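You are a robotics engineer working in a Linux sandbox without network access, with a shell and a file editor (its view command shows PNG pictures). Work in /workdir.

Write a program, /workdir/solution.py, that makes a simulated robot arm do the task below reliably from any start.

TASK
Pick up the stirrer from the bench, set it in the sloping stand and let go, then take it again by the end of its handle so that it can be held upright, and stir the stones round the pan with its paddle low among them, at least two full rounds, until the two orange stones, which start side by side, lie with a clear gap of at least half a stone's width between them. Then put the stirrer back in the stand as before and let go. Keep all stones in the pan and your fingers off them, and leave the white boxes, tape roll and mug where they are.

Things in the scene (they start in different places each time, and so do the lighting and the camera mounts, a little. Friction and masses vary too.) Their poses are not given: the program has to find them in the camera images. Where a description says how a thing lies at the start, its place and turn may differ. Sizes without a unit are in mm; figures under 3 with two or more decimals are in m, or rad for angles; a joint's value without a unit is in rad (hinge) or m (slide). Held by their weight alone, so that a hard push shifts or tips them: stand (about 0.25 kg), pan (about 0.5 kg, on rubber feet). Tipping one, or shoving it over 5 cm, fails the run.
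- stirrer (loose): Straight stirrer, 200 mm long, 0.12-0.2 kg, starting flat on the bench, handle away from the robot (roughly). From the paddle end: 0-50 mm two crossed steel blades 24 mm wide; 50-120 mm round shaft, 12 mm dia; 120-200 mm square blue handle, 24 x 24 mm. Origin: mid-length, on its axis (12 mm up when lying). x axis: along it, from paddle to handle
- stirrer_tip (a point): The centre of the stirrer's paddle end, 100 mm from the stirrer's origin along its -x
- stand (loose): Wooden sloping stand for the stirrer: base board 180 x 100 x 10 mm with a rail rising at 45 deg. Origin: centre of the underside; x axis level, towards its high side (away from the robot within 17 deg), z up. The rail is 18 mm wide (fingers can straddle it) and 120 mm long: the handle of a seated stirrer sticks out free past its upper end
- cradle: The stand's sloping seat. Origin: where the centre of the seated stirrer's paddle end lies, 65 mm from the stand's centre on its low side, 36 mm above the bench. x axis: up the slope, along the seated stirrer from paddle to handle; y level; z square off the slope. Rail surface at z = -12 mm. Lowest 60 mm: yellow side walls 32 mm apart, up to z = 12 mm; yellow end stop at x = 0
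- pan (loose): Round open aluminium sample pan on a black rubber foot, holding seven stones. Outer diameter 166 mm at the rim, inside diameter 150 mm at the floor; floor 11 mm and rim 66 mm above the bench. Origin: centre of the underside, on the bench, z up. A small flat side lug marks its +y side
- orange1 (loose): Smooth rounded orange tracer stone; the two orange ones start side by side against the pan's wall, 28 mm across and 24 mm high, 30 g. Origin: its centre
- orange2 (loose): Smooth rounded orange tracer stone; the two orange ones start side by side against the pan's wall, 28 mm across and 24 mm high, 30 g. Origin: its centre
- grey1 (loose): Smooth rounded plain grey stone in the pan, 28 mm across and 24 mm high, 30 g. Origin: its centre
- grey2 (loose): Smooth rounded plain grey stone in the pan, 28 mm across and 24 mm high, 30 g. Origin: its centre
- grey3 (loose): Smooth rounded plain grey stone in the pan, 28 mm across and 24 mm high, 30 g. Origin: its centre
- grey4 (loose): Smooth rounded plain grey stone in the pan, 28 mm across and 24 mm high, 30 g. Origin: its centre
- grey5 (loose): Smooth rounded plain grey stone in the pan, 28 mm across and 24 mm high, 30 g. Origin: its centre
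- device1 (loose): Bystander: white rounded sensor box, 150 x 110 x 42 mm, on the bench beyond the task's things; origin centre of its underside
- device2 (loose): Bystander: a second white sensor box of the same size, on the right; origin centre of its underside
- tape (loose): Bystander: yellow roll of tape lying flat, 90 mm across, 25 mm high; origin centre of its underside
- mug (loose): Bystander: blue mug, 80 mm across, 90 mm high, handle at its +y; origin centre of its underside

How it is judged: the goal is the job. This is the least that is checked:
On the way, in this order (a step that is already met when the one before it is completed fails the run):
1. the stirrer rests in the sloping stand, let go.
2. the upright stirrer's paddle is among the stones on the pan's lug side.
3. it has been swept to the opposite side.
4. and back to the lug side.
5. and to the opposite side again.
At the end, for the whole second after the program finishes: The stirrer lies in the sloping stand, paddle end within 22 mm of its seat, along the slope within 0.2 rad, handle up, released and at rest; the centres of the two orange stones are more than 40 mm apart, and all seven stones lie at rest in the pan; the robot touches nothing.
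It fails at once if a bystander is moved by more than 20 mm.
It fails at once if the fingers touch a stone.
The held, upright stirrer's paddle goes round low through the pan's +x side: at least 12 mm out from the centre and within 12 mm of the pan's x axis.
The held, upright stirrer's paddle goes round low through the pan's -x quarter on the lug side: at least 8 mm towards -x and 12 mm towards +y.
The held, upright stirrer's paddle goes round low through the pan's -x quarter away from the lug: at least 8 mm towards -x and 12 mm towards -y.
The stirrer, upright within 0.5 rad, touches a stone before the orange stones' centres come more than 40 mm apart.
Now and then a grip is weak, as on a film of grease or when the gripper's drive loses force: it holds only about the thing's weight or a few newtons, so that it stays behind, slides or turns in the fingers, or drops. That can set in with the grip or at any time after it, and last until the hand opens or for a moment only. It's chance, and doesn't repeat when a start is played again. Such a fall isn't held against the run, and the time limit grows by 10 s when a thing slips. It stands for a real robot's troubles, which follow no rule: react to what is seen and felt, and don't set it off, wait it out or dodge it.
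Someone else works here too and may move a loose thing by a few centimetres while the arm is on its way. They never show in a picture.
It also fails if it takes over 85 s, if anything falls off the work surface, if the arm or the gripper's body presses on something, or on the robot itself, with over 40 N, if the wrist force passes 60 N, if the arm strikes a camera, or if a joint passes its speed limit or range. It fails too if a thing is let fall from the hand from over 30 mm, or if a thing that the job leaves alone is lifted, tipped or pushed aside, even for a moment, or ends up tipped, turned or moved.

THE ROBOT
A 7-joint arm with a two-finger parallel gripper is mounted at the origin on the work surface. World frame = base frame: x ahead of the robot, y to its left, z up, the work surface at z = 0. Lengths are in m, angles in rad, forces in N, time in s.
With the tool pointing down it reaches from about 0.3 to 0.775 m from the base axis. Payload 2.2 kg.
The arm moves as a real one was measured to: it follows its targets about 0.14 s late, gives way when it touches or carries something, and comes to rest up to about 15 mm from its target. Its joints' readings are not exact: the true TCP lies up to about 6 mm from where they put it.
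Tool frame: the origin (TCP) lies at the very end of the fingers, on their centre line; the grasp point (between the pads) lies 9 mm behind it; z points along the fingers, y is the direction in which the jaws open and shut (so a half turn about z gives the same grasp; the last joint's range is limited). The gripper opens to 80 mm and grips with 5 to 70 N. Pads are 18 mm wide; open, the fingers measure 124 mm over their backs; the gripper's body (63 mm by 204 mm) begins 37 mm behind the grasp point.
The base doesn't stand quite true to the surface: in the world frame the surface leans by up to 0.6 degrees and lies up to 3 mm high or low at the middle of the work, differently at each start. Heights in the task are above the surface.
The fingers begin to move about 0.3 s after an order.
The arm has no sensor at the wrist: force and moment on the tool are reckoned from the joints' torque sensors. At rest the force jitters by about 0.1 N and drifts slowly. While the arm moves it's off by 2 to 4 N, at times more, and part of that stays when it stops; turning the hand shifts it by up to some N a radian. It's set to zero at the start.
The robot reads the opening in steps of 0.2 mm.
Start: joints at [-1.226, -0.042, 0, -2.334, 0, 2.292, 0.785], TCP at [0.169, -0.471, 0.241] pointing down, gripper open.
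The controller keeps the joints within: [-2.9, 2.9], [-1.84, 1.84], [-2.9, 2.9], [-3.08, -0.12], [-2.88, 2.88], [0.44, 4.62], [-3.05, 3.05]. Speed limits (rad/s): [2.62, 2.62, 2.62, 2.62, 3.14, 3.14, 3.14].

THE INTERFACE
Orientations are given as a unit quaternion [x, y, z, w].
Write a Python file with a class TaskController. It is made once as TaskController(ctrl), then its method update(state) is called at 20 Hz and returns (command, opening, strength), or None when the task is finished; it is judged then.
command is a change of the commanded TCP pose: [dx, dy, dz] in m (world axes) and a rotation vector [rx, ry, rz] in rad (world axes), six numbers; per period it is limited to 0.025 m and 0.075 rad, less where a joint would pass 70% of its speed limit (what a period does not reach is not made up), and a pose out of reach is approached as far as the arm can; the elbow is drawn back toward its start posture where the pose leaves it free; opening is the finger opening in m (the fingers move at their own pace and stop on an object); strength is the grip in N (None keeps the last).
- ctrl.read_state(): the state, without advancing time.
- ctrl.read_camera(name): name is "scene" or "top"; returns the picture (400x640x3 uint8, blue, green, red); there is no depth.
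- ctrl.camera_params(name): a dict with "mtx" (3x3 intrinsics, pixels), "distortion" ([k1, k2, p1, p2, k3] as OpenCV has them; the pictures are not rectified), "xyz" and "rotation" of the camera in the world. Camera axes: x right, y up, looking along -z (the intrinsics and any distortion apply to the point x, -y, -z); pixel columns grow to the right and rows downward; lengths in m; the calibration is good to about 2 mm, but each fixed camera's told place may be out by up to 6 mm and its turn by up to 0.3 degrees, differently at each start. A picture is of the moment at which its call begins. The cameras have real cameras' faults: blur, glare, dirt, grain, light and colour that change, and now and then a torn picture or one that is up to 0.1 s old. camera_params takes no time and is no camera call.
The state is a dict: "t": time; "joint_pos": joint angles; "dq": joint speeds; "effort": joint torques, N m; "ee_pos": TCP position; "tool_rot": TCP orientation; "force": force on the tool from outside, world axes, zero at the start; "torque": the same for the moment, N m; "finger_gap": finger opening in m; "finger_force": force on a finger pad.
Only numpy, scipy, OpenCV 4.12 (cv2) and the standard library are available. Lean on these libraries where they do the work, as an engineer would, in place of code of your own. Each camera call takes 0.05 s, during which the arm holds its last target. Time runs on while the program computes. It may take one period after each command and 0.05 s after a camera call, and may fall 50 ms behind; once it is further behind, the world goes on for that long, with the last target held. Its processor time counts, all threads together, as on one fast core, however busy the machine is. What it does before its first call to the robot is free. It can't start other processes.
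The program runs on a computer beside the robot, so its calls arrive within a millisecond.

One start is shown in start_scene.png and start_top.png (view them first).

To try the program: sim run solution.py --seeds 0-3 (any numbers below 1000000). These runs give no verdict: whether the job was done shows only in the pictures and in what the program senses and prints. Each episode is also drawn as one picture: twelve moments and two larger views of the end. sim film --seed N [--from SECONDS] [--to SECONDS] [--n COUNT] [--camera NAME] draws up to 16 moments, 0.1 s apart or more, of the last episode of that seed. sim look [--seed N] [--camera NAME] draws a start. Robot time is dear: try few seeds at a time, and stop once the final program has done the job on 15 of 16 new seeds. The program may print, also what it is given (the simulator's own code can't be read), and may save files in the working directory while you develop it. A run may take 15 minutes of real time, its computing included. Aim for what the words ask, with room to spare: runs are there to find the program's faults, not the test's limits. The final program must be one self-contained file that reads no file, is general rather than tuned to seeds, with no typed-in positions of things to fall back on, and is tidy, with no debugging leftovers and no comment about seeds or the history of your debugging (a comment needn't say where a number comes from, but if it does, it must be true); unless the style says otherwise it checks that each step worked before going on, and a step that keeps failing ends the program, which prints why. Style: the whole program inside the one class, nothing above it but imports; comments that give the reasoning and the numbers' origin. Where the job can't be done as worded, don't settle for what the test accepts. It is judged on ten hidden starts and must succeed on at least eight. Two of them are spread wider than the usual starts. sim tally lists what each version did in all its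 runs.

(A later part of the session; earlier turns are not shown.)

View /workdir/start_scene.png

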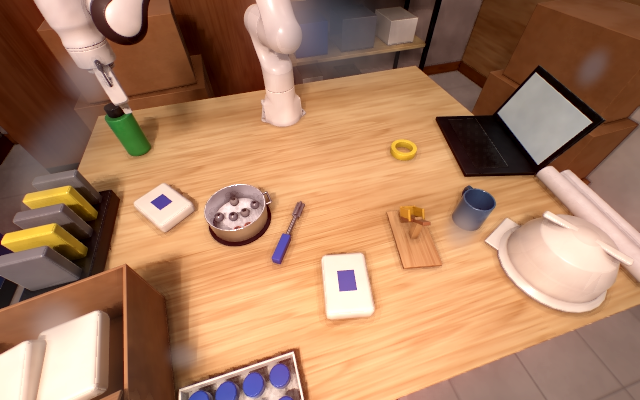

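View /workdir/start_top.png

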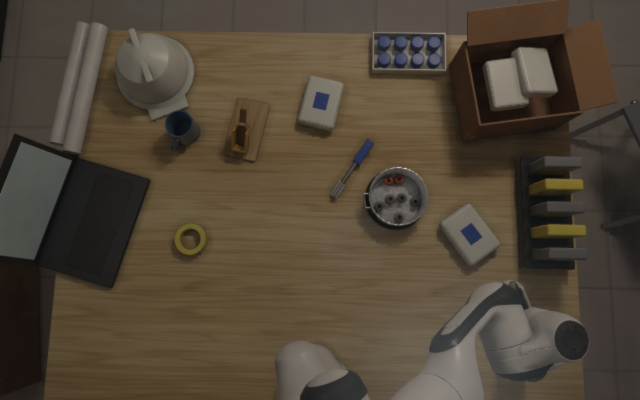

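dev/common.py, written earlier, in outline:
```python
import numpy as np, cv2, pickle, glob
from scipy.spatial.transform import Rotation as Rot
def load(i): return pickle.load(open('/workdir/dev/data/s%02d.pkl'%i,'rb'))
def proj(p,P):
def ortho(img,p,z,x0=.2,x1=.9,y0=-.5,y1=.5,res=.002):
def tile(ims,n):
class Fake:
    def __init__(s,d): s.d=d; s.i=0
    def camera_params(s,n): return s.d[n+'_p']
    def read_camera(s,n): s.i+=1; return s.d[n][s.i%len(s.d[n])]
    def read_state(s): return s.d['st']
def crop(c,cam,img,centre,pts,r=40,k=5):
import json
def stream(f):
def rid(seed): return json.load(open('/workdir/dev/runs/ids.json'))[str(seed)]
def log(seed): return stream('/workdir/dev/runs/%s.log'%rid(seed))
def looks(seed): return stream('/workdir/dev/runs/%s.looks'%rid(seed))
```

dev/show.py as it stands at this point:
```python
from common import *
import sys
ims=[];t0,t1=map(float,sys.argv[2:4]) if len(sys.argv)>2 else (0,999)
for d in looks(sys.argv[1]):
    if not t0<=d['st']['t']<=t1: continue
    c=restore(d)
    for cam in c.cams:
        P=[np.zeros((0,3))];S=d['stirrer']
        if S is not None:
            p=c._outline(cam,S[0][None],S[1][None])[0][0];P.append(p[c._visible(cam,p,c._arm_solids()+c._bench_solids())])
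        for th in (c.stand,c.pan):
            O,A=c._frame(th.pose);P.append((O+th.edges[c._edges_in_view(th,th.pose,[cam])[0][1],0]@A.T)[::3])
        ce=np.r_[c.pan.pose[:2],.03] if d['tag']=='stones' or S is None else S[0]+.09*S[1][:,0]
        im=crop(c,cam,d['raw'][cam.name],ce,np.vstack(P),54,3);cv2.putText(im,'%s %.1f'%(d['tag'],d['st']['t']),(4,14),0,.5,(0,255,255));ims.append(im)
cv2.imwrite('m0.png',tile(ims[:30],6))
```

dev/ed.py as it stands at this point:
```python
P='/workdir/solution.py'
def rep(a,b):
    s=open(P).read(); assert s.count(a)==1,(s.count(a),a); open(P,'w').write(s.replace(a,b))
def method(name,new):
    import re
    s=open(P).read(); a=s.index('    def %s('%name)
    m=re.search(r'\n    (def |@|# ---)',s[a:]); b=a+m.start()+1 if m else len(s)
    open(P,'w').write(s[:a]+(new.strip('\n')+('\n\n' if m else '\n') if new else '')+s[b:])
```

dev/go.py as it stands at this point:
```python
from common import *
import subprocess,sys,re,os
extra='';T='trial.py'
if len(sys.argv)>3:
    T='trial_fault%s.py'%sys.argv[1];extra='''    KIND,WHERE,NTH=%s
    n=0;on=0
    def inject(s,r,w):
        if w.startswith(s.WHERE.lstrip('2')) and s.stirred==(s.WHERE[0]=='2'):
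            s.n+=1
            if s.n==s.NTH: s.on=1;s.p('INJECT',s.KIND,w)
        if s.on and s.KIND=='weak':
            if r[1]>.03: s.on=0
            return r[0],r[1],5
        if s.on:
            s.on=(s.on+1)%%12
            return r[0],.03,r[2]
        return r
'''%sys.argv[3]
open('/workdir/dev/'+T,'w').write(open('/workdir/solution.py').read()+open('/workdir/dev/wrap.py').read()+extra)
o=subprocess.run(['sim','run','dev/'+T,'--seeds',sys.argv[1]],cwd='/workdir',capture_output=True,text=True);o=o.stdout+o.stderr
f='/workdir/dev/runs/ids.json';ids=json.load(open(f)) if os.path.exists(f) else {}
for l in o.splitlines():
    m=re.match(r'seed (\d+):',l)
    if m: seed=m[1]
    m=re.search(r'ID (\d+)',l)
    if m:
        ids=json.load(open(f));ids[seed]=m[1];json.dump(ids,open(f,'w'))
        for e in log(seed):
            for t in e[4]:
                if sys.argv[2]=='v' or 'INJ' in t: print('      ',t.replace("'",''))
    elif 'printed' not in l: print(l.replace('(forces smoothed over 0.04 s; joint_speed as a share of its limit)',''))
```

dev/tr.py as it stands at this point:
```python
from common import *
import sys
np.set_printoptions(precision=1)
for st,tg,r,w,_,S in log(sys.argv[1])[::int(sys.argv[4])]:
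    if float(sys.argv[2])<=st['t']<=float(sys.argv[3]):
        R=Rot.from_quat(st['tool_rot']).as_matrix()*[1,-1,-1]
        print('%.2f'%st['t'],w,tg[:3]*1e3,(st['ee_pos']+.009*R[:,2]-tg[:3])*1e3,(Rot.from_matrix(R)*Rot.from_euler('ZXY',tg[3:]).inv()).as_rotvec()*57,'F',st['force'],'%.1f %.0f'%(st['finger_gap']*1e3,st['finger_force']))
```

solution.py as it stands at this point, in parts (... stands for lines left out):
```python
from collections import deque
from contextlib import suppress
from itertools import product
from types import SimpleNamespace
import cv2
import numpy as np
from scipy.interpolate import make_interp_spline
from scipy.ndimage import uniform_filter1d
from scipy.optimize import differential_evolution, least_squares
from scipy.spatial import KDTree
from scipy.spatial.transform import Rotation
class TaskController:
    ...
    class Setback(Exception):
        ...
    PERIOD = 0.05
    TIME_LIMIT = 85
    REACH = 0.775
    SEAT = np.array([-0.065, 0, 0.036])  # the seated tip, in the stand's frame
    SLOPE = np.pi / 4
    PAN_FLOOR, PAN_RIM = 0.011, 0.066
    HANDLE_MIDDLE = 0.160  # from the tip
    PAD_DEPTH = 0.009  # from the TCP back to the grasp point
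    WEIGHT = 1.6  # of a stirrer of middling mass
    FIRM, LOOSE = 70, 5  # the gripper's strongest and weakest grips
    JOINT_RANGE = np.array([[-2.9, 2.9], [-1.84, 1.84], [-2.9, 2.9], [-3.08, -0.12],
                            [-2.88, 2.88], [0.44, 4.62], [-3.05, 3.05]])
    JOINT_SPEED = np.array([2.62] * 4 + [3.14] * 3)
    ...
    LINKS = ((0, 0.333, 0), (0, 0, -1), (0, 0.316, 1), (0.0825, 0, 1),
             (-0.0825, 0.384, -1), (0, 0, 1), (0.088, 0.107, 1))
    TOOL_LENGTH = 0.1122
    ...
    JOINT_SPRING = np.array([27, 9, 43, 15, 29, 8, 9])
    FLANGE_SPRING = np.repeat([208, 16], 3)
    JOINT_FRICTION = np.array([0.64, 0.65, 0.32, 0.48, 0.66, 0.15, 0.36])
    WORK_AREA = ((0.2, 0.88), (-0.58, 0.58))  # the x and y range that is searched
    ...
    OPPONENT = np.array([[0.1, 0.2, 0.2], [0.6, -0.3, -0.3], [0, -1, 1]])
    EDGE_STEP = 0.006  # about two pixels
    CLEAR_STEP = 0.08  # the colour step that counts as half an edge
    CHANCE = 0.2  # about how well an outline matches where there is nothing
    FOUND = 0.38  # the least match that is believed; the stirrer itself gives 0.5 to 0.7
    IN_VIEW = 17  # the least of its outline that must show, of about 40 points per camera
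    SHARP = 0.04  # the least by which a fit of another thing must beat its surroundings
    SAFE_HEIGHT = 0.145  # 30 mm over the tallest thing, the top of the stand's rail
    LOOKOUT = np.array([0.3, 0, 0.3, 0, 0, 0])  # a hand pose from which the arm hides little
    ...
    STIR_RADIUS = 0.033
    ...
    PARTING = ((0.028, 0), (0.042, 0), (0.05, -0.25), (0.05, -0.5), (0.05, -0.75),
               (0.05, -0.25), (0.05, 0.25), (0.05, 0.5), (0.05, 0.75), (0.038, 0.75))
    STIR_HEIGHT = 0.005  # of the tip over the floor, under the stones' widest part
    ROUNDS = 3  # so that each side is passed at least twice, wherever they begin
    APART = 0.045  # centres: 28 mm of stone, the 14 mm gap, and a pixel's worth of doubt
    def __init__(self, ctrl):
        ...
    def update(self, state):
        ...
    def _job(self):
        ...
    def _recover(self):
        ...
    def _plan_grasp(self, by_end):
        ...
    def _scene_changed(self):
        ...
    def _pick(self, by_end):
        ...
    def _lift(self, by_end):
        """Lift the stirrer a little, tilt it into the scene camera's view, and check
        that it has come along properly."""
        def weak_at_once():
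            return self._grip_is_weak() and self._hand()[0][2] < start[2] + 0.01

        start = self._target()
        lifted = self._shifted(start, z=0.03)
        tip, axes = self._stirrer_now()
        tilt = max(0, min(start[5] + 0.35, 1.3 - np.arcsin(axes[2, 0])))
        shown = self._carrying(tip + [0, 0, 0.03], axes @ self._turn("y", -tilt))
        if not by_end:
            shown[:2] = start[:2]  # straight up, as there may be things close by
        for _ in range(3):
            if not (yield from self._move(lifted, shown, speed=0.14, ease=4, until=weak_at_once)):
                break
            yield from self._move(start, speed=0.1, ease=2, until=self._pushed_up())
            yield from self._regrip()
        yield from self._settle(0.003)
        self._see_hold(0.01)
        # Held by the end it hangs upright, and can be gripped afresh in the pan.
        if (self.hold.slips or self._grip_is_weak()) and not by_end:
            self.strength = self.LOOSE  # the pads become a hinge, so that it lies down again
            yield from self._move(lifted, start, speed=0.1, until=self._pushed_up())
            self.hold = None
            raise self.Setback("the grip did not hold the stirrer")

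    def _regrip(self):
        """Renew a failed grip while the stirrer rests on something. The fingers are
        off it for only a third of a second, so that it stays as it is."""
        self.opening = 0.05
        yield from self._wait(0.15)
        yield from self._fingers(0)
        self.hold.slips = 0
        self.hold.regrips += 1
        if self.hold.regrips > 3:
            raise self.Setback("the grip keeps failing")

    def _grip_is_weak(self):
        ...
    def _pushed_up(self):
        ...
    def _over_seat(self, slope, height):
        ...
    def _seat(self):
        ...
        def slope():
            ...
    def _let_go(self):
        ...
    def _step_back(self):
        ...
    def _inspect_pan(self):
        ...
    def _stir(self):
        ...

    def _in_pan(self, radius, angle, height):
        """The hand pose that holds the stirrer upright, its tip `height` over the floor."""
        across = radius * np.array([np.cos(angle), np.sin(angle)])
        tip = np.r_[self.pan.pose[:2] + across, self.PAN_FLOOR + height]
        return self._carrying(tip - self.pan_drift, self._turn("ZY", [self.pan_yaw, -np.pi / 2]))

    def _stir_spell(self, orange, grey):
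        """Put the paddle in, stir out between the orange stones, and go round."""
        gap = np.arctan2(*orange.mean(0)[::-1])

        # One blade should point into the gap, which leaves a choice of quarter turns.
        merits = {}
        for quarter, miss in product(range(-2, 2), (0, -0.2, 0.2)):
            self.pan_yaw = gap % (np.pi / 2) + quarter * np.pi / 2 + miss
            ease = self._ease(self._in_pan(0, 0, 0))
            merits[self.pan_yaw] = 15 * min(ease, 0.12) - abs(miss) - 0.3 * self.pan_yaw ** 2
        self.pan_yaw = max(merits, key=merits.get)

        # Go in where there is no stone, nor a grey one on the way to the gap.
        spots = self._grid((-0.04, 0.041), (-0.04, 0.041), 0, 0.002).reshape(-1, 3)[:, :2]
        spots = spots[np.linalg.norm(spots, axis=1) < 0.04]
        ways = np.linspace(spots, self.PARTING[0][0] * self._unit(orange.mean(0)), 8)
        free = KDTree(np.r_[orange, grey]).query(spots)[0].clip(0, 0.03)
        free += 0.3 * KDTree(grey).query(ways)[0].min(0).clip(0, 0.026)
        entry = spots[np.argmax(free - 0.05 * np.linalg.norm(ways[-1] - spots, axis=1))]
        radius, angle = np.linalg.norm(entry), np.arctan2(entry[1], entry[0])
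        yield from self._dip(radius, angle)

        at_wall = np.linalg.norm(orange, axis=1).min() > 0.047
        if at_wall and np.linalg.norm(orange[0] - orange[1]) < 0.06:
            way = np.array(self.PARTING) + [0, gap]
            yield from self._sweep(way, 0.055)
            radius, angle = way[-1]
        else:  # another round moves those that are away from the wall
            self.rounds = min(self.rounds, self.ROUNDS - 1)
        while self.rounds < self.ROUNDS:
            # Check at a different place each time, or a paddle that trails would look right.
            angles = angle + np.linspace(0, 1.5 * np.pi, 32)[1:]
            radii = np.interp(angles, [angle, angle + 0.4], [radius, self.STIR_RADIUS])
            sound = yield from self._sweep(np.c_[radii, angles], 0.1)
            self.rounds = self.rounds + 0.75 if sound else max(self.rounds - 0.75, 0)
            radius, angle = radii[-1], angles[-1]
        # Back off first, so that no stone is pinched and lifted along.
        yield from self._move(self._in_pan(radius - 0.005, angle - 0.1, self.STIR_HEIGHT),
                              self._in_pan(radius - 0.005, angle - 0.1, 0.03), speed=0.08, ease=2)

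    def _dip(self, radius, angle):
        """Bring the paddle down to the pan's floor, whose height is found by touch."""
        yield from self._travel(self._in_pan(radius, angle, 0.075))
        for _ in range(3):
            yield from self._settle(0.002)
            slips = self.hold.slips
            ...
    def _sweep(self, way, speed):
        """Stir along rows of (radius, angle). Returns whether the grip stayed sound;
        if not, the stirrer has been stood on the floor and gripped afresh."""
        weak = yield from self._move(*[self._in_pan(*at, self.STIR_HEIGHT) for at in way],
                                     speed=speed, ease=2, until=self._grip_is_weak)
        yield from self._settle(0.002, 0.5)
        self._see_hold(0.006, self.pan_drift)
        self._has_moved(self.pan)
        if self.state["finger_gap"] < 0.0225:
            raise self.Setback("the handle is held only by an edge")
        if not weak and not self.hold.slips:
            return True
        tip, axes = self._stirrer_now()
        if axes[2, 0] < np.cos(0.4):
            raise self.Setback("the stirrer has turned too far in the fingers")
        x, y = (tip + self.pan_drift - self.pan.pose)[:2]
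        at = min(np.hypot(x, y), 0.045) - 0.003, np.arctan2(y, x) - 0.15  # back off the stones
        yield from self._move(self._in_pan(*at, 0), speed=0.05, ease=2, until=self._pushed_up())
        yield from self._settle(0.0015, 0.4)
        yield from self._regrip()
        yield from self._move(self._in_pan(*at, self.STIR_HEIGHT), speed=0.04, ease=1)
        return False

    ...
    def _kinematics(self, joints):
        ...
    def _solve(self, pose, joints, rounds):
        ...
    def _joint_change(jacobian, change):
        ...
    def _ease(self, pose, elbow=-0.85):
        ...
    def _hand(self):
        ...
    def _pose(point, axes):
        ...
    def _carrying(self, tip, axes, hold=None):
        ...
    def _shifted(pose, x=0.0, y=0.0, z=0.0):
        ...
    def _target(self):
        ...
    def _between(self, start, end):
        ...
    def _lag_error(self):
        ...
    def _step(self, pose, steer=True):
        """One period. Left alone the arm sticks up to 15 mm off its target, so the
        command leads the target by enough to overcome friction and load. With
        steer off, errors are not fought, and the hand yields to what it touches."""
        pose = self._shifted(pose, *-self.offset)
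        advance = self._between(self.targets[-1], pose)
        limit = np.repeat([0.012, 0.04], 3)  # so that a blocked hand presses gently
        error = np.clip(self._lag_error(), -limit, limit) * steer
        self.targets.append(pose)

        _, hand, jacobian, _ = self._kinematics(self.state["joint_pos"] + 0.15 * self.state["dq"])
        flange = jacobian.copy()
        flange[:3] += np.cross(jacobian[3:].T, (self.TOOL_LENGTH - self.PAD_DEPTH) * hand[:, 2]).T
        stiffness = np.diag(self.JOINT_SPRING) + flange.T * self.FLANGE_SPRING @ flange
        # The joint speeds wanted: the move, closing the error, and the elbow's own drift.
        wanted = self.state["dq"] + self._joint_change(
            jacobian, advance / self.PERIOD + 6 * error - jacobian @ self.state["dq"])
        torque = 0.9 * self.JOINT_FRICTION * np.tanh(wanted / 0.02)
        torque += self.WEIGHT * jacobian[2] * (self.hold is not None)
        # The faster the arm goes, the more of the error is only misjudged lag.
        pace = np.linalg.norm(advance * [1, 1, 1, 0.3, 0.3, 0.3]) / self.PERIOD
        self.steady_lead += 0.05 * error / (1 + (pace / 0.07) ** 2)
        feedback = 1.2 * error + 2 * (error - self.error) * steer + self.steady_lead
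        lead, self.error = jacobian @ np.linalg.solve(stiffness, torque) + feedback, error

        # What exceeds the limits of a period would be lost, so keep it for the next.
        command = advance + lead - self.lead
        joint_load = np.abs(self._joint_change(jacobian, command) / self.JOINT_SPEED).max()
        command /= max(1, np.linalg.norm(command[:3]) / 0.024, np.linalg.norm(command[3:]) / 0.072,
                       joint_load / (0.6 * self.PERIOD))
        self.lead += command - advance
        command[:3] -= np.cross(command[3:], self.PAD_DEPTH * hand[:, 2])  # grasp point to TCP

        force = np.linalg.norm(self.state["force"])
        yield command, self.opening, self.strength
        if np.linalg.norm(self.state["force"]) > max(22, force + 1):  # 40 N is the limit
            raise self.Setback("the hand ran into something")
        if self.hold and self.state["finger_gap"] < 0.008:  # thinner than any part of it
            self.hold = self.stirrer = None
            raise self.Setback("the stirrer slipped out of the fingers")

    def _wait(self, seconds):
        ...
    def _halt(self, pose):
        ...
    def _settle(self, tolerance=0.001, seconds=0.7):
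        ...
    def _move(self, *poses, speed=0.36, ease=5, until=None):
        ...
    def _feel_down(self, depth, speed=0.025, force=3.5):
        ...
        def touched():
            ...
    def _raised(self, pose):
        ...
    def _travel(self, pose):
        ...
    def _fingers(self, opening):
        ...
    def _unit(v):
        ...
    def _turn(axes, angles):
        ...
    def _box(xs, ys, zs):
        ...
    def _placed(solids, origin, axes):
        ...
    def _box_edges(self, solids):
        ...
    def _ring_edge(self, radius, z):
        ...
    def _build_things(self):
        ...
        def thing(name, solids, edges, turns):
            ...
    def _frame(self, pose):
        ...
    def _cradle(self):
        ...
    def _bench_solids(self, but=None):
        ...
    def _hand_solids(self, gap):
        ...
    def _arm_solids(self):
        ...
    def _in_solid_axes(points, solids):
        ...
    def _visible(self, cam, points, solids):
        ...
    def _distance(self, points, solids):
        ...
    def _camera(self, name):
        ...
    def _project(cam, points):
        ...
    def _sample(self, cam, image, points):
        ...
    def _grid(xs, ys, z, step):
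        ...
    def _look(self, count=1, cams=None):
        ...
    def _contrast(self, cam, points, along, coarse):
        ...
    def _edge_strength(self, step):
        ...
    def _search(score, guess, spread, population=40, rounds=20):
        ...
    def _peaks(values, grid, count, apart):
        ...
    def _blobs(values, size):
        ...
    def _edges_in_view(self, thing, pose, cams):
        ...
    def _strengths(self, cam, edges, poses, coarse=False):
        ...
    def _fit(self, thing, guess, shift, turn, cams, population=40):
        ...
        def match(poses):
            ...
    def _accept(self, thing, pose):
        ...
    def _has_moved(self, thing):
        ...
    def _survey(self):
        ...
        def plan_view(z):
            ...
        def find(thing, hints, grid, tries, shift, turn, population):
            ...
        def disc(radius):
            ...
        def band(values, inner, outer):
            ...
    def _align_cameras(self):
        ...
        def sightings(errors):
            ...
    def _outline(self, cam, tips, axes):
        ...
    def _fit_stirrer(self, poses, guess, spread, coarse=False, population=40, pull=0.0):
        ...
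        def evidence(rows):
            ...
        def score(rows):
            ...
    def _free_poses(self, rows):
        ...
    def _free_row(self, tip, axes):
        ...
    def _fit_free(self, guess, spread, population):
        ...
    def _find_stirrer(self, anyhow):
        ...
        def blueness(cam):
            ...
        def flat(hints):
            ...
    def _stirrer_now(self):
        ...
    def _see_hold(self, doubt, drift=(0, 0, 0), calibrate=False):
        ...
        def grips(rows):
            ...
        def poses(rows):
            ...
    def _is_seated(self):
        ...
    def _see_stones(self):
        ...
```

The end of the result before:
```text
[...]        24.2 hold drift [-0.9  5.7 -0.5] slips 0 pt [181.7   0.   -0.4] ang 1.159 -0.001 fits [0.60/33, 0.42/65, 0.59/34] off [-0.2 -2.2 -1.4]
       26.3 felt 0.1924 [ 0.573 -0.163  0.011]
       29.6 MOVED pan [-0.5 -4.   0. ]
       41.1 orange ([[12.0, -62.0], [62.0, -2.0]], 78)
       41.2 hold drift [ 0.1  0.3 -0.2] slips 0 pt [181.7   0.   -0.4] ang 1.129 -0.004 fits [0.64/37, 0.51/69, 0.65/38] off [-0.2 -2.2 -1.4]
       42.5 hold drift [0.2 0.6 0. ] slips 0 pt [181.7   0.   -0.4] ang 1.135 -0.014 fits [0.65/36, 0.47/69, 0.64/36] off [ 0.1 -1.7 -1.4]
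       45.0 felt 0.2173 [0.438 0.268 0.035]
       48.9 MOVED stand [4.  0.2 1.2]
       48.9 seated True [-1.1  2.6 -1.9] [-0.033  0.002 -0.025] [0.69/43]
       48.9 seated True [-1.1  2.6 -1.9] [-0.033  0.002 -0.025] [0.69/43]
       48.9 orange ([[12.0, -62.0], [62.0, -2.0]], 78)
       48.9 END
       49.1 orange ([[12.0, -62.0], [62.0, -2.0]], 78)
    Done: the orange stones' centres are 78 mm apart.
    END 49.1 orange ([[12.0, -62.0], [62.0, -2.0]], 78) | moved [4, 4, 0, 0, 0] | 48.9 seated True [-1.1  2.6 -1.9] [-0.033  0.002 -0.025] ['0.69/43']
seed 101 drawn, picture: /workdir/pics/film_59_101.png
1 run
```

```bash
cd /workdir/dev; export OMP_NUM_THREADS=1; cat > pf.py <<'E'
from common import *
import sys
ims=[]
for s in sys.argv[1:]:
    L=[e for e in log(s) if 'sweep' in e[3]];t=np.array([e[0]['t'] for e in L]);F=np.array([e[0]['force'] for e in L]);P=np.array([e[5][0] for e in L])
    pan=[d for d in looks(s) if d['tag']=='stones'][0]['poses'][1][1][:2];u=P[:,:2]-pan;u/=np.linalg.norm(u,axis=1)[:,None];F=F-np.median(F,0)
    im=np.full((200,1400,3),255,np.uint8)
    for k in range(-8,9,2): cv2.line(im,(0,100-k*12),(1400,100-k*12),(200,200,200) if k else (0,0,0))
    for v,col in(((F[:,:2]*u).sum(1),(0,0,255)),(F[:,1]*u[:,0]-F[:,0]*u[:,1],(0,160,0)),(F[:,2],(255,0,0))):
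        cv2.polylines(im,[np.c_[(t-t[0])*100,100-12*v].astype(np.int32)],False,col)
    cv2.putText(im,'%s t0=%.1f'%(s,t[0]),(5,15),0,.5,(0,0,0));ims.append(im)
cv2.imwrite('m0.png',np.vstack(ims))
E
python3 pf.py 105 104 101 107 13 14; cp m0.png m1.png; python3 show.py 105 30 44
```

View /workdir/dev/m1.png

View /workdir/dev/m0.png

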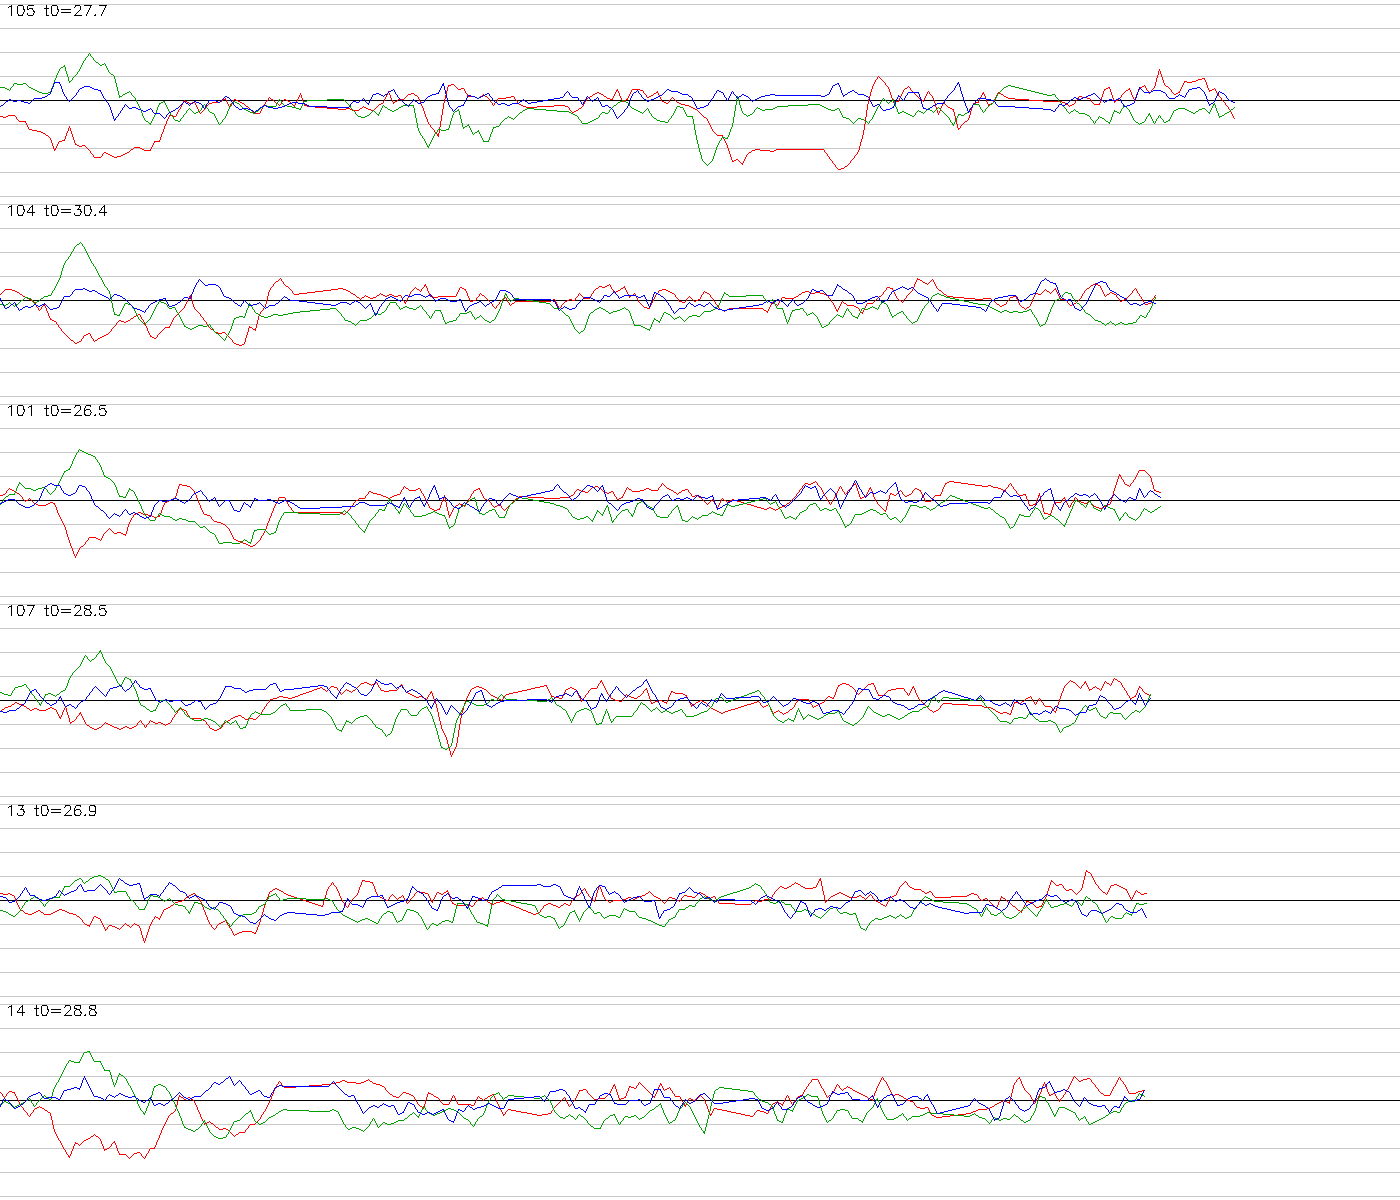

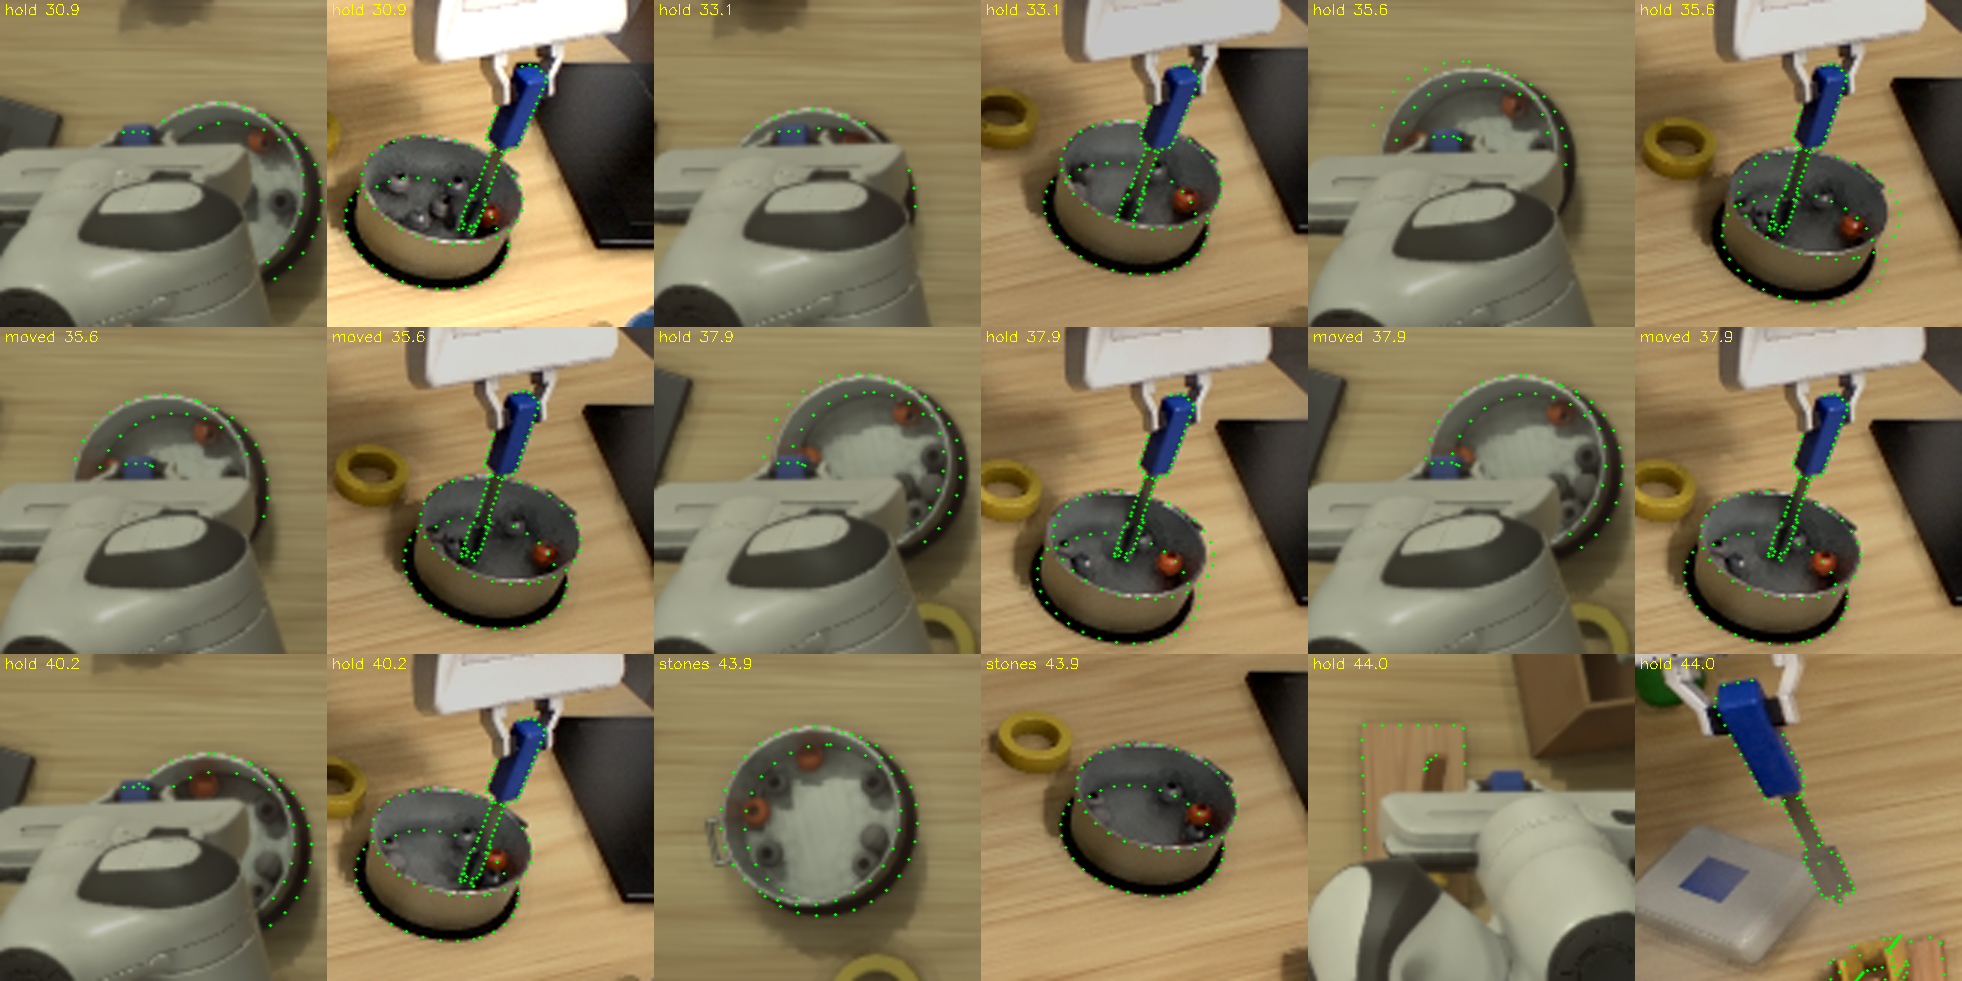

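```bash
cd /workdir/dev; export OMP_NUM_THREADS=1; python3 - <<'E'
from ed import *
rep('''        radius, angle = np.linalg.norm(entry), np.arctan2(entry[1], entry[0])
        yield from self._dip(radius, angle)
''','''        yield from self._dip(np.linalg.norm(entry), np.arctan2(entry[1], entry[0]))
''')
rep('''            way = np.array(self.PARTING) + [0, gap]
            yield from self._sweep(way, 0.055)
            radius, angle = way[-1]
''','''            yield from self._sweep(np.array(self.PARTING) + [0, gap], 0.055)
''')
rep('''        while self.rounds < self.ROUNDS:
            # Check at a different place each time, or a paddle that trails would look right.
            angles = angle + np.linspace(0, 1.5 * np.pi, 32)[1:]
            radii = np.interp(angles, [angle, angle + 0.4], [radius, self.STIR_RADIUS])
            sound = yield from self._sweep(np.c_[radii, angles], 0.1)
            self.rounds = self.rounds + 0.75 if sound else max(self.rounds - 0.75, 0)
            radius, angle = radii[-1], angles[-1]
        # Back off first, so that no stone is pinched and lifted along.
''','''        # Check at a different place each time, or a paddle that trails would look right.
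        turned = np.linspace(0, 1.5 * np.pi, 32)[1:]
        for _ in range(10):
            radius, angle = self._paddle_place()
            # If wedged stones have held it back or moved the pan, pass inside them.
            wedged = radius < self.STIR_RADIUS - 0.007
            radii = np.interp(turned - 0.9 * wedged, [0, 0.4], [radius, self.STIR_RADIUS])
            if not (yield from self._sweep(np.c_[radii, angle + turned], 0.1)):
                self.rounds = max(self.rounds - 0.75, 0)
            elif not wedged:
                self.rounds += 0.75
            if self.rounds >= self.ROUNDS:
                break
        # Back off first, so that no stone is pinched and lifted along.
        radius, angle = self._paddle_place()
''')
rep('''    def _stir_spell(self''','''    def _paddle_place(self):
        """The tip's radius and angle about the pan's centre."""
        x, y = (self._stirrer_now()[0] + self.pan_drift - self.pan.pose)[:2]
        return np.hypot(x, y), np.arctan2(y, x)

    def _stir_spell(self''')
rep('''        tip, axes = self._stirrer_now()
        if axes[2, 0] < np.cos(0.4):''','''        if self._stirrer_now()[1][2, 0] < np.cos(0.4):''')
rep('''        x, y = (tip + self.pan_drift - self.pan.pose)[:2]
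        at = min(np.hypot(x, y), 0.045) - 0.003, np.arctan2(y, x) - 0.15  # back off the stones
''','''        radius, angle = self._paddle_place()
        at = min(radius, 0.045) - 0.003, angle - 0.15  # back off the stones
''')
rep('''        self.opening = 0.05
        yield from self._wait(0.15)
''','''        print(f"{self.state['t']:.1f} s: the grip gave way; gripping afresh.")
        self.opening = 0.05
        yield from self._wait(0.15)
''')
E
python3 go.py 108-111 q | cut -c1-200
```

```text
seed 108: ran (52.56 s, 4.21 s of it while the program computed)
  peaks : {'wrist_N': 5.83, 'joint_speed': 0.57}; upsets: ['stirrer was moved 27 mm at 3.0 s']
    Done: the orange stones' centres are 73 mm apart.
    END 51.3 orange ([[-30.0, 54.0], [-62.0, -12.0]], 73) | moved [8, 0, 0, 0, 0] | 51.0 seated True [-0.7 -4.1  2.7] [0.067 0.039 0.011] ['0.64/37']
seed 109: ran (51.07 s, 3.92 s of it while the program computed)
  peaks : {'wrist_N': 5.49, 'joint_speed': 0.54}
    Done: the orange stones' centres are 75 mm apart.
    END 49.8 orange ([[56.0, -26.0], [42.0, 48.0]], 75) | moved [0, 0, 0, 0, 0] | 49.6 seated True [ 1.9  1.5 -1.4] [ 0.065  0.028 -0.026] ['0.67/38']
seed 110: ran (61.31 s, 5.01 s of it while the program computed)
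  peaks : {'wrist_N': 9.43, 'joint_speed': 0.57}
    6.7 s: the hand ran into something; trying again.
    Done: the orange stones' centres are 83 mm apart.
    END 60.0 orange ([[64.0, -4.0], [4.0, -62.0]], 83) | moved [4, 0, 0, 0, 0] | 59.8 seated True [-1.2 -0.8  1.5] [-0.04   0.055 -0.01 ] ['0.62/40']
seed 111: ran (52.93 s, 3.92 s of it while the program computed)
  peaks : {'wrist_N': 7.75, 'joint_speed': 0.54}
    Done: the orange stones' centres are 70 mm apart.
    END 51.6 orange ([[-50.0, 36.0], [-50.0, -34.0]], 70) | moved [0, 0, 0, 0, 0] | 51.4 seated True [ 2.2 -4.9 -2.6] [-0.028  0.019  0.029] ['0.66/37']
seed 108 drawn, picture: /workdir/pics/film_63_108.png
seed 109 drawn, picture: /workdir/pics/film_63_109.png
seed 110 drawn, picture: /workdir/pics/film_63_110.png
seed 111 drawn, picture: /workdir/pics/film_63_111.png
4 run
```

```bash
cd /workdir/dev; export OMP_NUM_THREADS=1; python3 tr.py 110 5.6 7.3 1; python3 - <<'E'
from common import *
for e in log('110'):
    for t in e[4]:
        if e[0]['t']<27: print(t[:150])
E
python3 show.py 110 0 26
```

View /workdir/dev/m0.png

View /workdir/pics/film_63_110.png

```text
5.60 pick/move [617.8 -74.4  35.3] [-0.1 -0.2  9.1] [-0. -0.  0.] F [0.5 2.2 1.2] 60.0 0
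5.65 pick/move [617.8 -74.4  33.3] [-0.2 -0.1  9.2] [-0.   0.  -0.1] F [0.6 2.  1.1] 60.0 0
5.70 pick/move [617.8 -74.4  32.3] [-0.3  0.2  7.7] [-0.  0. -0.] F [1.1 2.2 0.9] 60.0 0
5.75 pick/move [617.8 -74.4  32. ] [-0.3  0.5  5.2] [0.  0.  0.1] F [1.7 2.3 1.2] 60.0 0
5.80 pick/move [617.8 -74.4  32. ] [-0.3  0.6  2.2] [ 0.  -0.   0.1] F [2.3 2.5 1. ] 60.0 0
5.85 pick/feel_down/feel_down/move [617.8 -74.4  30.8] [-0.9  0.4  0.9] [0.  0.1 0. ] F [1.7 2.2 0.5] 60.0 0
5.90 pick/feel_down/feel_down/move [617.8 -74.4  29.5] [-1.5 -0.1  0.8] [-0.   0.2 -0.1] F [1.4 2.2 1. ] 60.0 0
5.95 pick/feel_down/feel_down/move [617.8 -74.4  28.3] [-1.1 -0.4  2. ] [-0.   0.1 -0. ] F [1.  2.1 1. ] 60.0 0
6.00 pick/feel_down/feel_down/move [617.8 -74.4  27. ] [-0.  -0.2  3.6] [-0. -0.  0.] F [0.8 1.6 0.7] 60.0 0
6.05 pick/feel_down/feel_down/move [617.8 -74.4  25.8] [0.6 0.1 4.7] [ 0.  -0.1  0. ] F [0.8 1.6 0.8] 60.0 0
6.10 pick/feel_down/feel_down/move [617.8 -74.4  24.5] [0.3 0.3 5. ] [ 0. -0. -0.] F [1.  1.6 1.3] 60.0 0
6.15 pick/feel_down/feel_down/move [617.8 -74.4  23.3] [-0.3  0.2  4.5] [-0.   0.1 -0. ] F [0.7 1.6 1.1] 60.0 0
6.20 pick/feel_down/feel_down/move [617.8 -74.4  22. ] [-0.5  0.2  3.9] [-0.  0. -0.] F [0.9 2.1 1. ] 60.0 0
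6.25 pick/feel_down/feel_down/move [617.8 -74.4  20.8] [-0.4  0.2  3.3] [-0. -0.  0.] F [0.7 2.2 0.7] 60.0 0
6.30 pick/feel_down/feel_down/move [617.8 -74.4  19.5] [-0.3  0.2  3.1] [ 0. -0.  0.] F [0.6 2.4 1.1] 60.0 0
6.35 pick/feel_down/feel_down/move [617.8 -74.4  18.3] [-0.2  0.   3.2] [ 0.  0. -0.] F [0.5 2.4 1.4] 60.0 0
6.40 pick/feel_down/feel_down/move [617.8 -74.4  17. ] [-0.  -0.2  3.5] [-0.   0.1 -0. ] F [0.6 2.3 1.8] 60.0 0
6.45 pick/feel_down/feel_down/move [617.8 -74.4  15.8] [ 0.1 -0.2  3.9] [-0.   0.  -0.1] F [0.4 2.5 1.5] 60.0 0
6.50 pick/feel_down/feel_down/move [617.8 -74.4  14.5] [0.1 0.1 4.1] [-0. -0. -0.] F [0.8 2.7 2. ] 60.0 0
6.55 pick/feel_down/feel_down/move [617.8 -74.4  13.3] [-0.3  0.4  4.1] [0. 0. 0.] F [0.6 2.5 2. ] 60.0 0
6.60 pick/feel_down/feel_down/move [617.8 -74.4  12. ] [-0.6  0.5  3.9] [0.  0.1 0. ] F [0.5 2.2 1.6] 60.0 0
6.65 pick/feel_down/feel_down/move [617.8 -74.4  10.8] [-0.5  0.1  3.8] [ 0.   0.1 -0. ] F [0.7 2.3 1.9] 60.0 0
6.70 recover/halt [617.6 -74.5  13.5] [0. 0. 0.] [ 0. -0.  0.] F [-9.9  1.9 22.5] 60.0 12
6.75 recover/travel/move [617.6 -74.5  14.3] [ 0.2 -0.  -0.5] [ 0.  -0.   0.2] F [0.1 2.5 3.8] 60.0 1
6.80 recover/travel/move [617.6 -74.5  16.4] [ 0.2 -0.  -2.7] [ 0.  -0.   0.1] F [0.3 2.8 3.2] 60.0 1
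6.85 recover/travel/move [617.6 -74.5  20.7] [ 0.2  0.  -7. ] [ 0. -0.  0.] F [-0.9  2.9  3.8] 60.0 1
6.90 recover/travel/move [617.6 -74.5  27.9] [  0.3   0.  -14. ] [ 0. -0. -0.] F [0.9 2.7 1.6] 60.0 0
6.95 recover/travel/move [617.6 -74.5  38.7] [  0.6   0.1 -24.1] [ 0.  -0.1  0. ] F [0.9 2.9 0.7] 60.0 0
7.00 recover/travel/move [617.6 -74.5  52.4] [  1.1   0.1 -35.8] [ 0.1 -0.1  0. ] F [ 0.5  3.7 -0.8] 60.0 0
7.05 recover/travel/move [617.6 -74.5  68.3] [  1.6  -0.2 -47.6] [ 0.2 -0.   0. ] F [ 0.6  3.4 -2.7] 60.0 0
7.10 recover/travel/move [617.5 -74.5  85.4] [  2.7  -0.8 -57.6] [ 0.2  0.1 -0. ] F [ 0.1  3.5 -3.3] 60.0 0
7.15 recover/travel/move [616.6 -74.3 102.9] [  5.1  -1.7 -64. ] [ 0.1  0.  -0.1] F [ 0.7  2.  -3.5] 60.0 0
7.20 recover/travel/move [614.3 -73.8 119.3] [  8.9  -2.9 -65.9] [ 0.1 -0.  -0.3] F [ 0.7  1.7 -2.8] 60.0 0
7.25 recover/travel/move [610.  -72.7 134.4] [ 13.9  -4.3 -63.6] [ 0.1 -0.1 -0.5] F [ 2.   1.3 -1.9] 60.0 0
7.30 recover/travel/move [603.  -71.1 147.8] [ 20.2  -6.  -58. ] [ 0.  -0.  -0.8] F [ 1.7  0.5 -1.1] 60.0 0
0.3 seated False [-21.9 214.  -12. ] [-0.229  0.763 -0.552] ['0.67/85', '0.64/85', '0.26/83', '0.19/45']
0.3 grasp [ 0.618 -0.074  0.012 -0.317  0.     0.   ] 0.136 ang 0.00 0.06 cost 0.4 ['0.67/85', '0.64/85', '0.26/83', '0.19/45']
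8.9 seated False [-21.9 214.1 -12.1] [-0.229  0.762 -0.554] ['0.66/85', '0.64/85', '0.26/82', '0.18/43', '0.60/58', '0.47/58', '0.66/85', '0.64/85', '
8.9 grasp [ 0.618 -0.074  0.012 -0.318  0.     0.   ] 0.136 ang 0.00 0.06 cost 0.4 ['0.66/85', '0.64/85', '0.26/82', '0.18/43', '0.60/58', '0.47/58', 
14.5 felt 0.0134 None
16.7 hold drift [-4.8 -5.4  1.5] slips 0 pt [136.4   0.   -2.3] ang 0.000 0.017 fits ['0.69/26', '0.32/76', '0.64/27'] off [ 0.   0.  -4.4]
19.1 hold drift [-3.6 -0.1 -0.7] slips 0 pt [136.4   0.   -2.3] ang 0.011 0.031 fits ['0.60/32', '0.53/61', '0.58/32'] off [ 0.   0.  -4.4]
20.3 hold drift [-1.8  0.1 -3.9] slips 0 pt [134.6   0.   -6.2] ang 0.022 0.026 fits ['0.63/34', '0.56/60', '0.56/33'] off [-1.8  0.1 -8.3]
23.1 felt 0.124 [ 0.554 -0.237  0.033]
24.9 seated True [-2.1  2.1 -4.5] [-0.102  0.004  0.007] ['0.63/36']
24.9 seated True [-2.1  2.1 -4.5] [-0.102  0.004  0.007] ['0.63/36']
24.9 grasp [ 0.677 -0.199  0.159  0.275  0.     0.369] 0.182 ang 1.15 0.06 cost 0.0 ['0.63/36']
```

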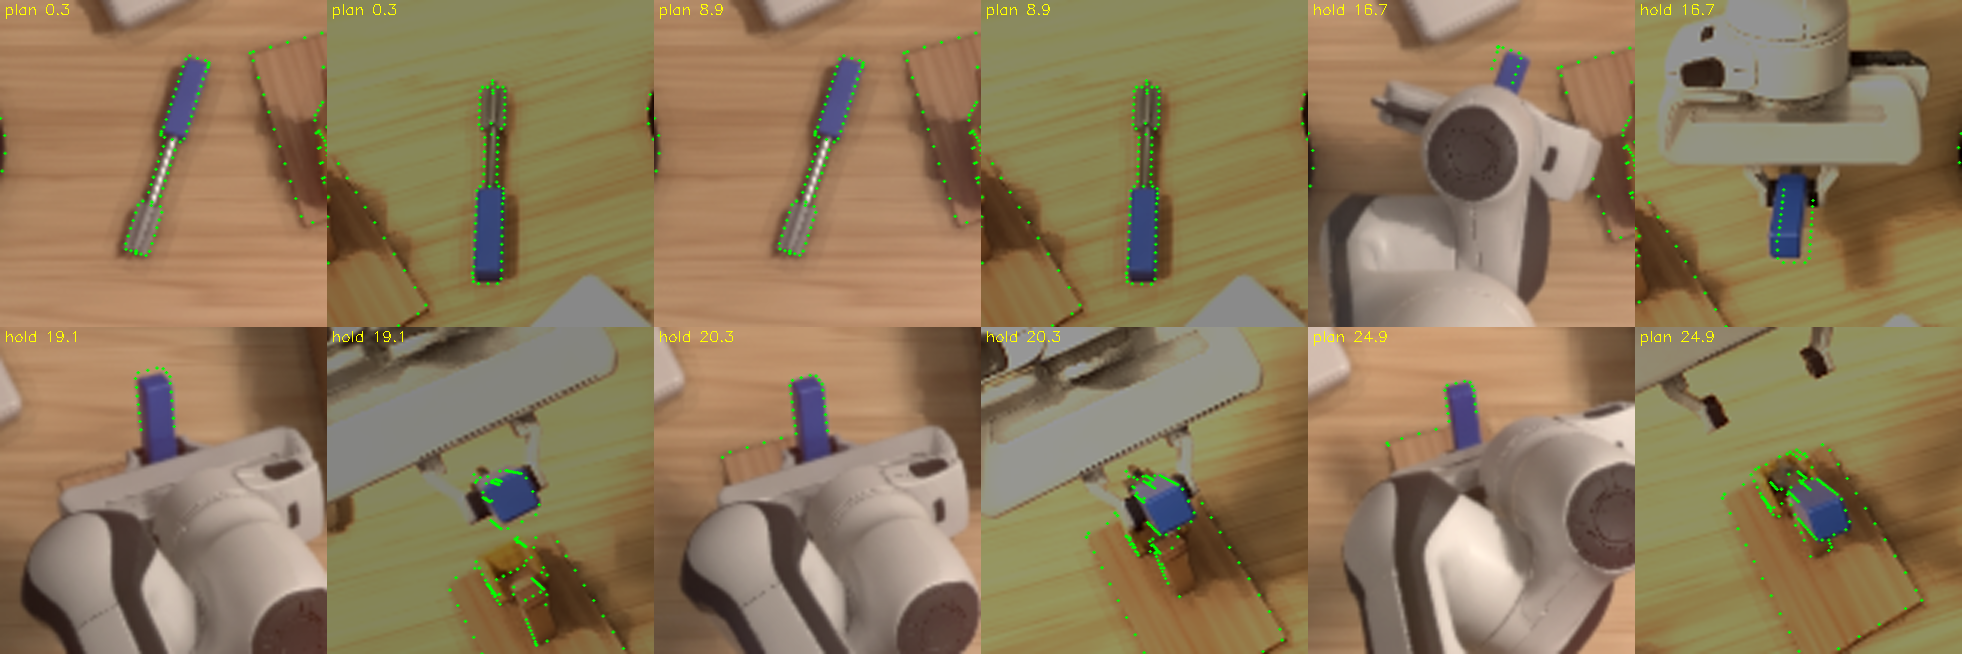

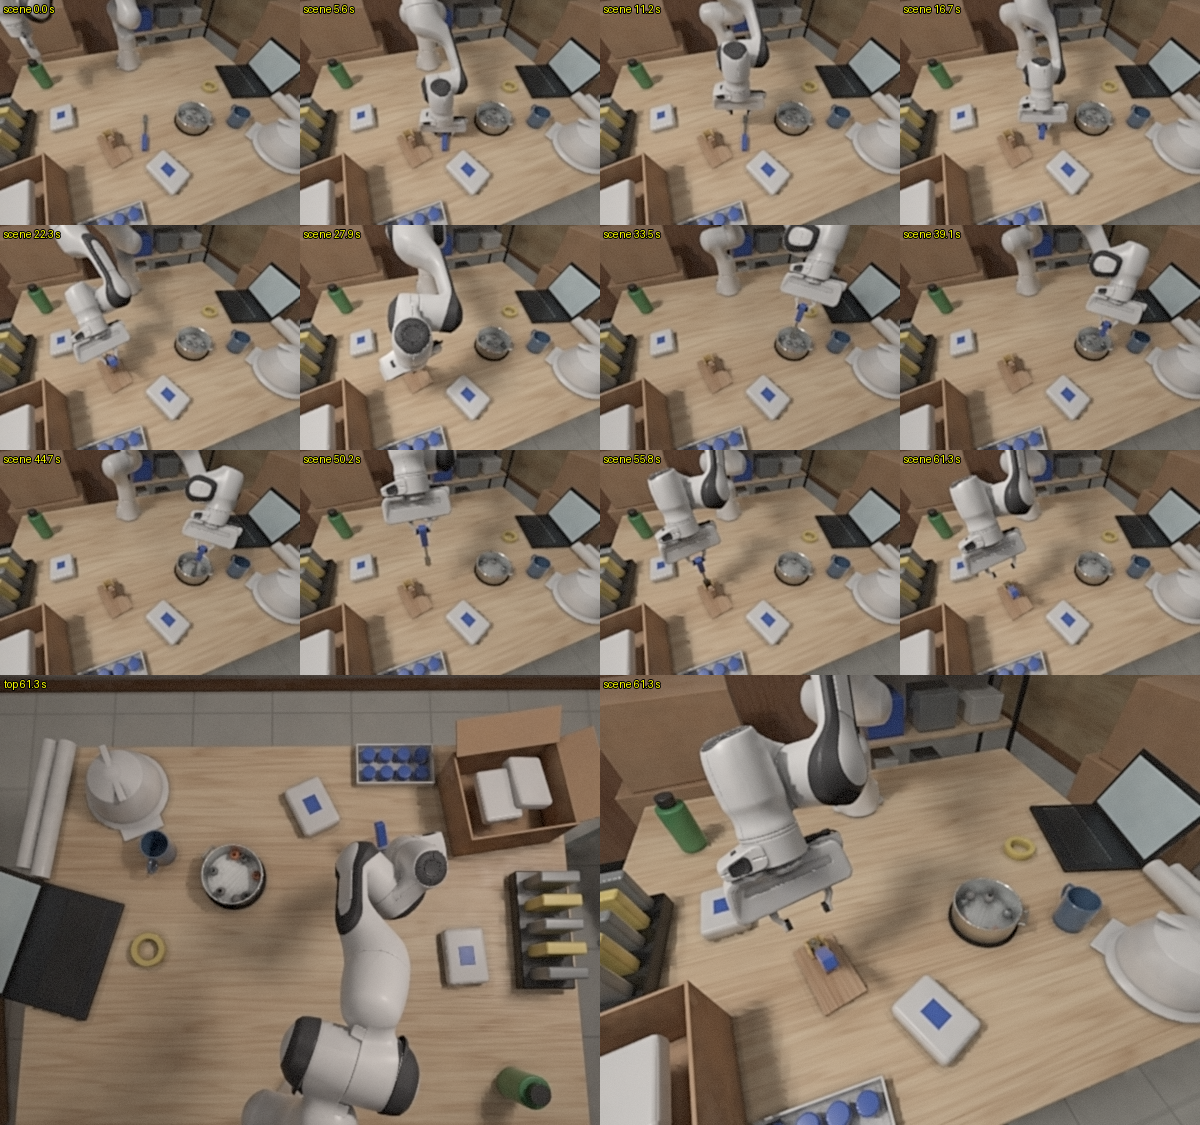

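```bash
cd /workdir/dev; python3 - <<'E'
from ed import *
rep('''        if np.linalg.norm(self.state["force"]) > max(22, force + 1):  # 40 N is the limit
''','''        # 40 N is the limit. Even a slow touch jolts the reading for one period, which is harmless.
        if np.linalg.norm(self.state["force"]) > max(22, force + 1) and (pace > 0.035 or force > 12):
''')
E
cd ..; awk 'length>106{print FNR": "length}' solution.py; sed -n 95,140p solution.py; md5sum solution.py; sim run solution.py --seeds 200-203 | sed 's/(forces smoothed[^)]*)//' | tee dev/f1.txt
```

```text
        self.pan_drift = np.zeros(3)  # what self.offset lacks at the pan
        self.pan_yaw = 0.0  # the way the hand faces there
        self.rounds = 0  # rounds stirred with a sound grip
        self.stirred = False
        self.job = self._job()

    def update(self, state):
        self.state = state
        try:
            return next(self.job, None)
        except (RuntimeError, self.Setback) as reason:
            print(f"Stopped: {reason}.")
            return None

    # ------------------------------------------------------------------ the job

    def _job(self):
        self.targets.extend([self._pose(*self._hand())] * self.targets.maxlen)
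        self._survey()
        self._find_stirrer(anyhow=False)
        setbacks = []
        recover = rested = False
        while True:
            try:
                if recover:
                    yield from self._recover()
                    recover = False
                if not self.hold:
                    seated = self._is_seated()
                    if seated and self.stirred:
                        # A fall of the stirrer may have moved the stones since.
                        distance = (yield from self._inspect_pan())[0]
                        self.stirred = distance > self.APART - 0.002
                        if self.stirred:
                            print(f"Done: the orange stones' centres are {1000 * distance:.0f} mm apart.")
                            return
                    # Once it has been in the stand, any steep place serves for the new grip.
                    rested |= seated
                    by_end = rested and self.stirrer[1][2, 0] > np.sin(0.6)
                    yield from self._pick(by_end)
                    if by_end:
                        yield from self._stir()
                yield from self._seat()
            except self.Setback as reason:
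                setbacks.append(str(reason))
                if setbacks.count(str(reason)) > 5 or len(setbacks) > 9:
2c4e12d6dd292be6c24b22f9da4e48e7  solution.py
seed 200: ran (51.08 s, 3.98 s of it while the program computed)
  peaks : {'wrist_N': 7.18, 'joint_speed': 0.58}
  printed:
    Done: the orange stones' centres are 68 mm apart.
seed 201: ran (52.78 s, 4.03 s of it while the program computed)
  peaks : {'wrist_N': 5.18, 'joint_speed': 0.55}
  printed:
    Done: the orange stones' centres are 103 mm apart.
seed 202: ran (65.84 s, 4.49 s of it while the program computed)
  peaks : {'wrist_N': 5.54, 'joint_speed': 0.53}
  printed:
    Done: the orange stones' centres are 76 mm apart.
seed 203: ran (53.8 s, 4.15 s of it while the program computed)
  peaks : {'wrist_N': 7.63, 'joint_speed': 0.52}; upsets: ['stirrer was moved 23 mm at 3.1 s']
  printed:
    Done: the orange stones' centres are 70 mm apart.
seed 200 drawn, picture: /workdir/pics/film_67_200.png
seed 201 drawn, picture: /workdir/pics/film_67_201.png
seed 202 drawn, picture: /workdir/pics/film_67_202.png
seed 203 drawn, picture: /workdir/pics/film_67_203.png
4 run
```

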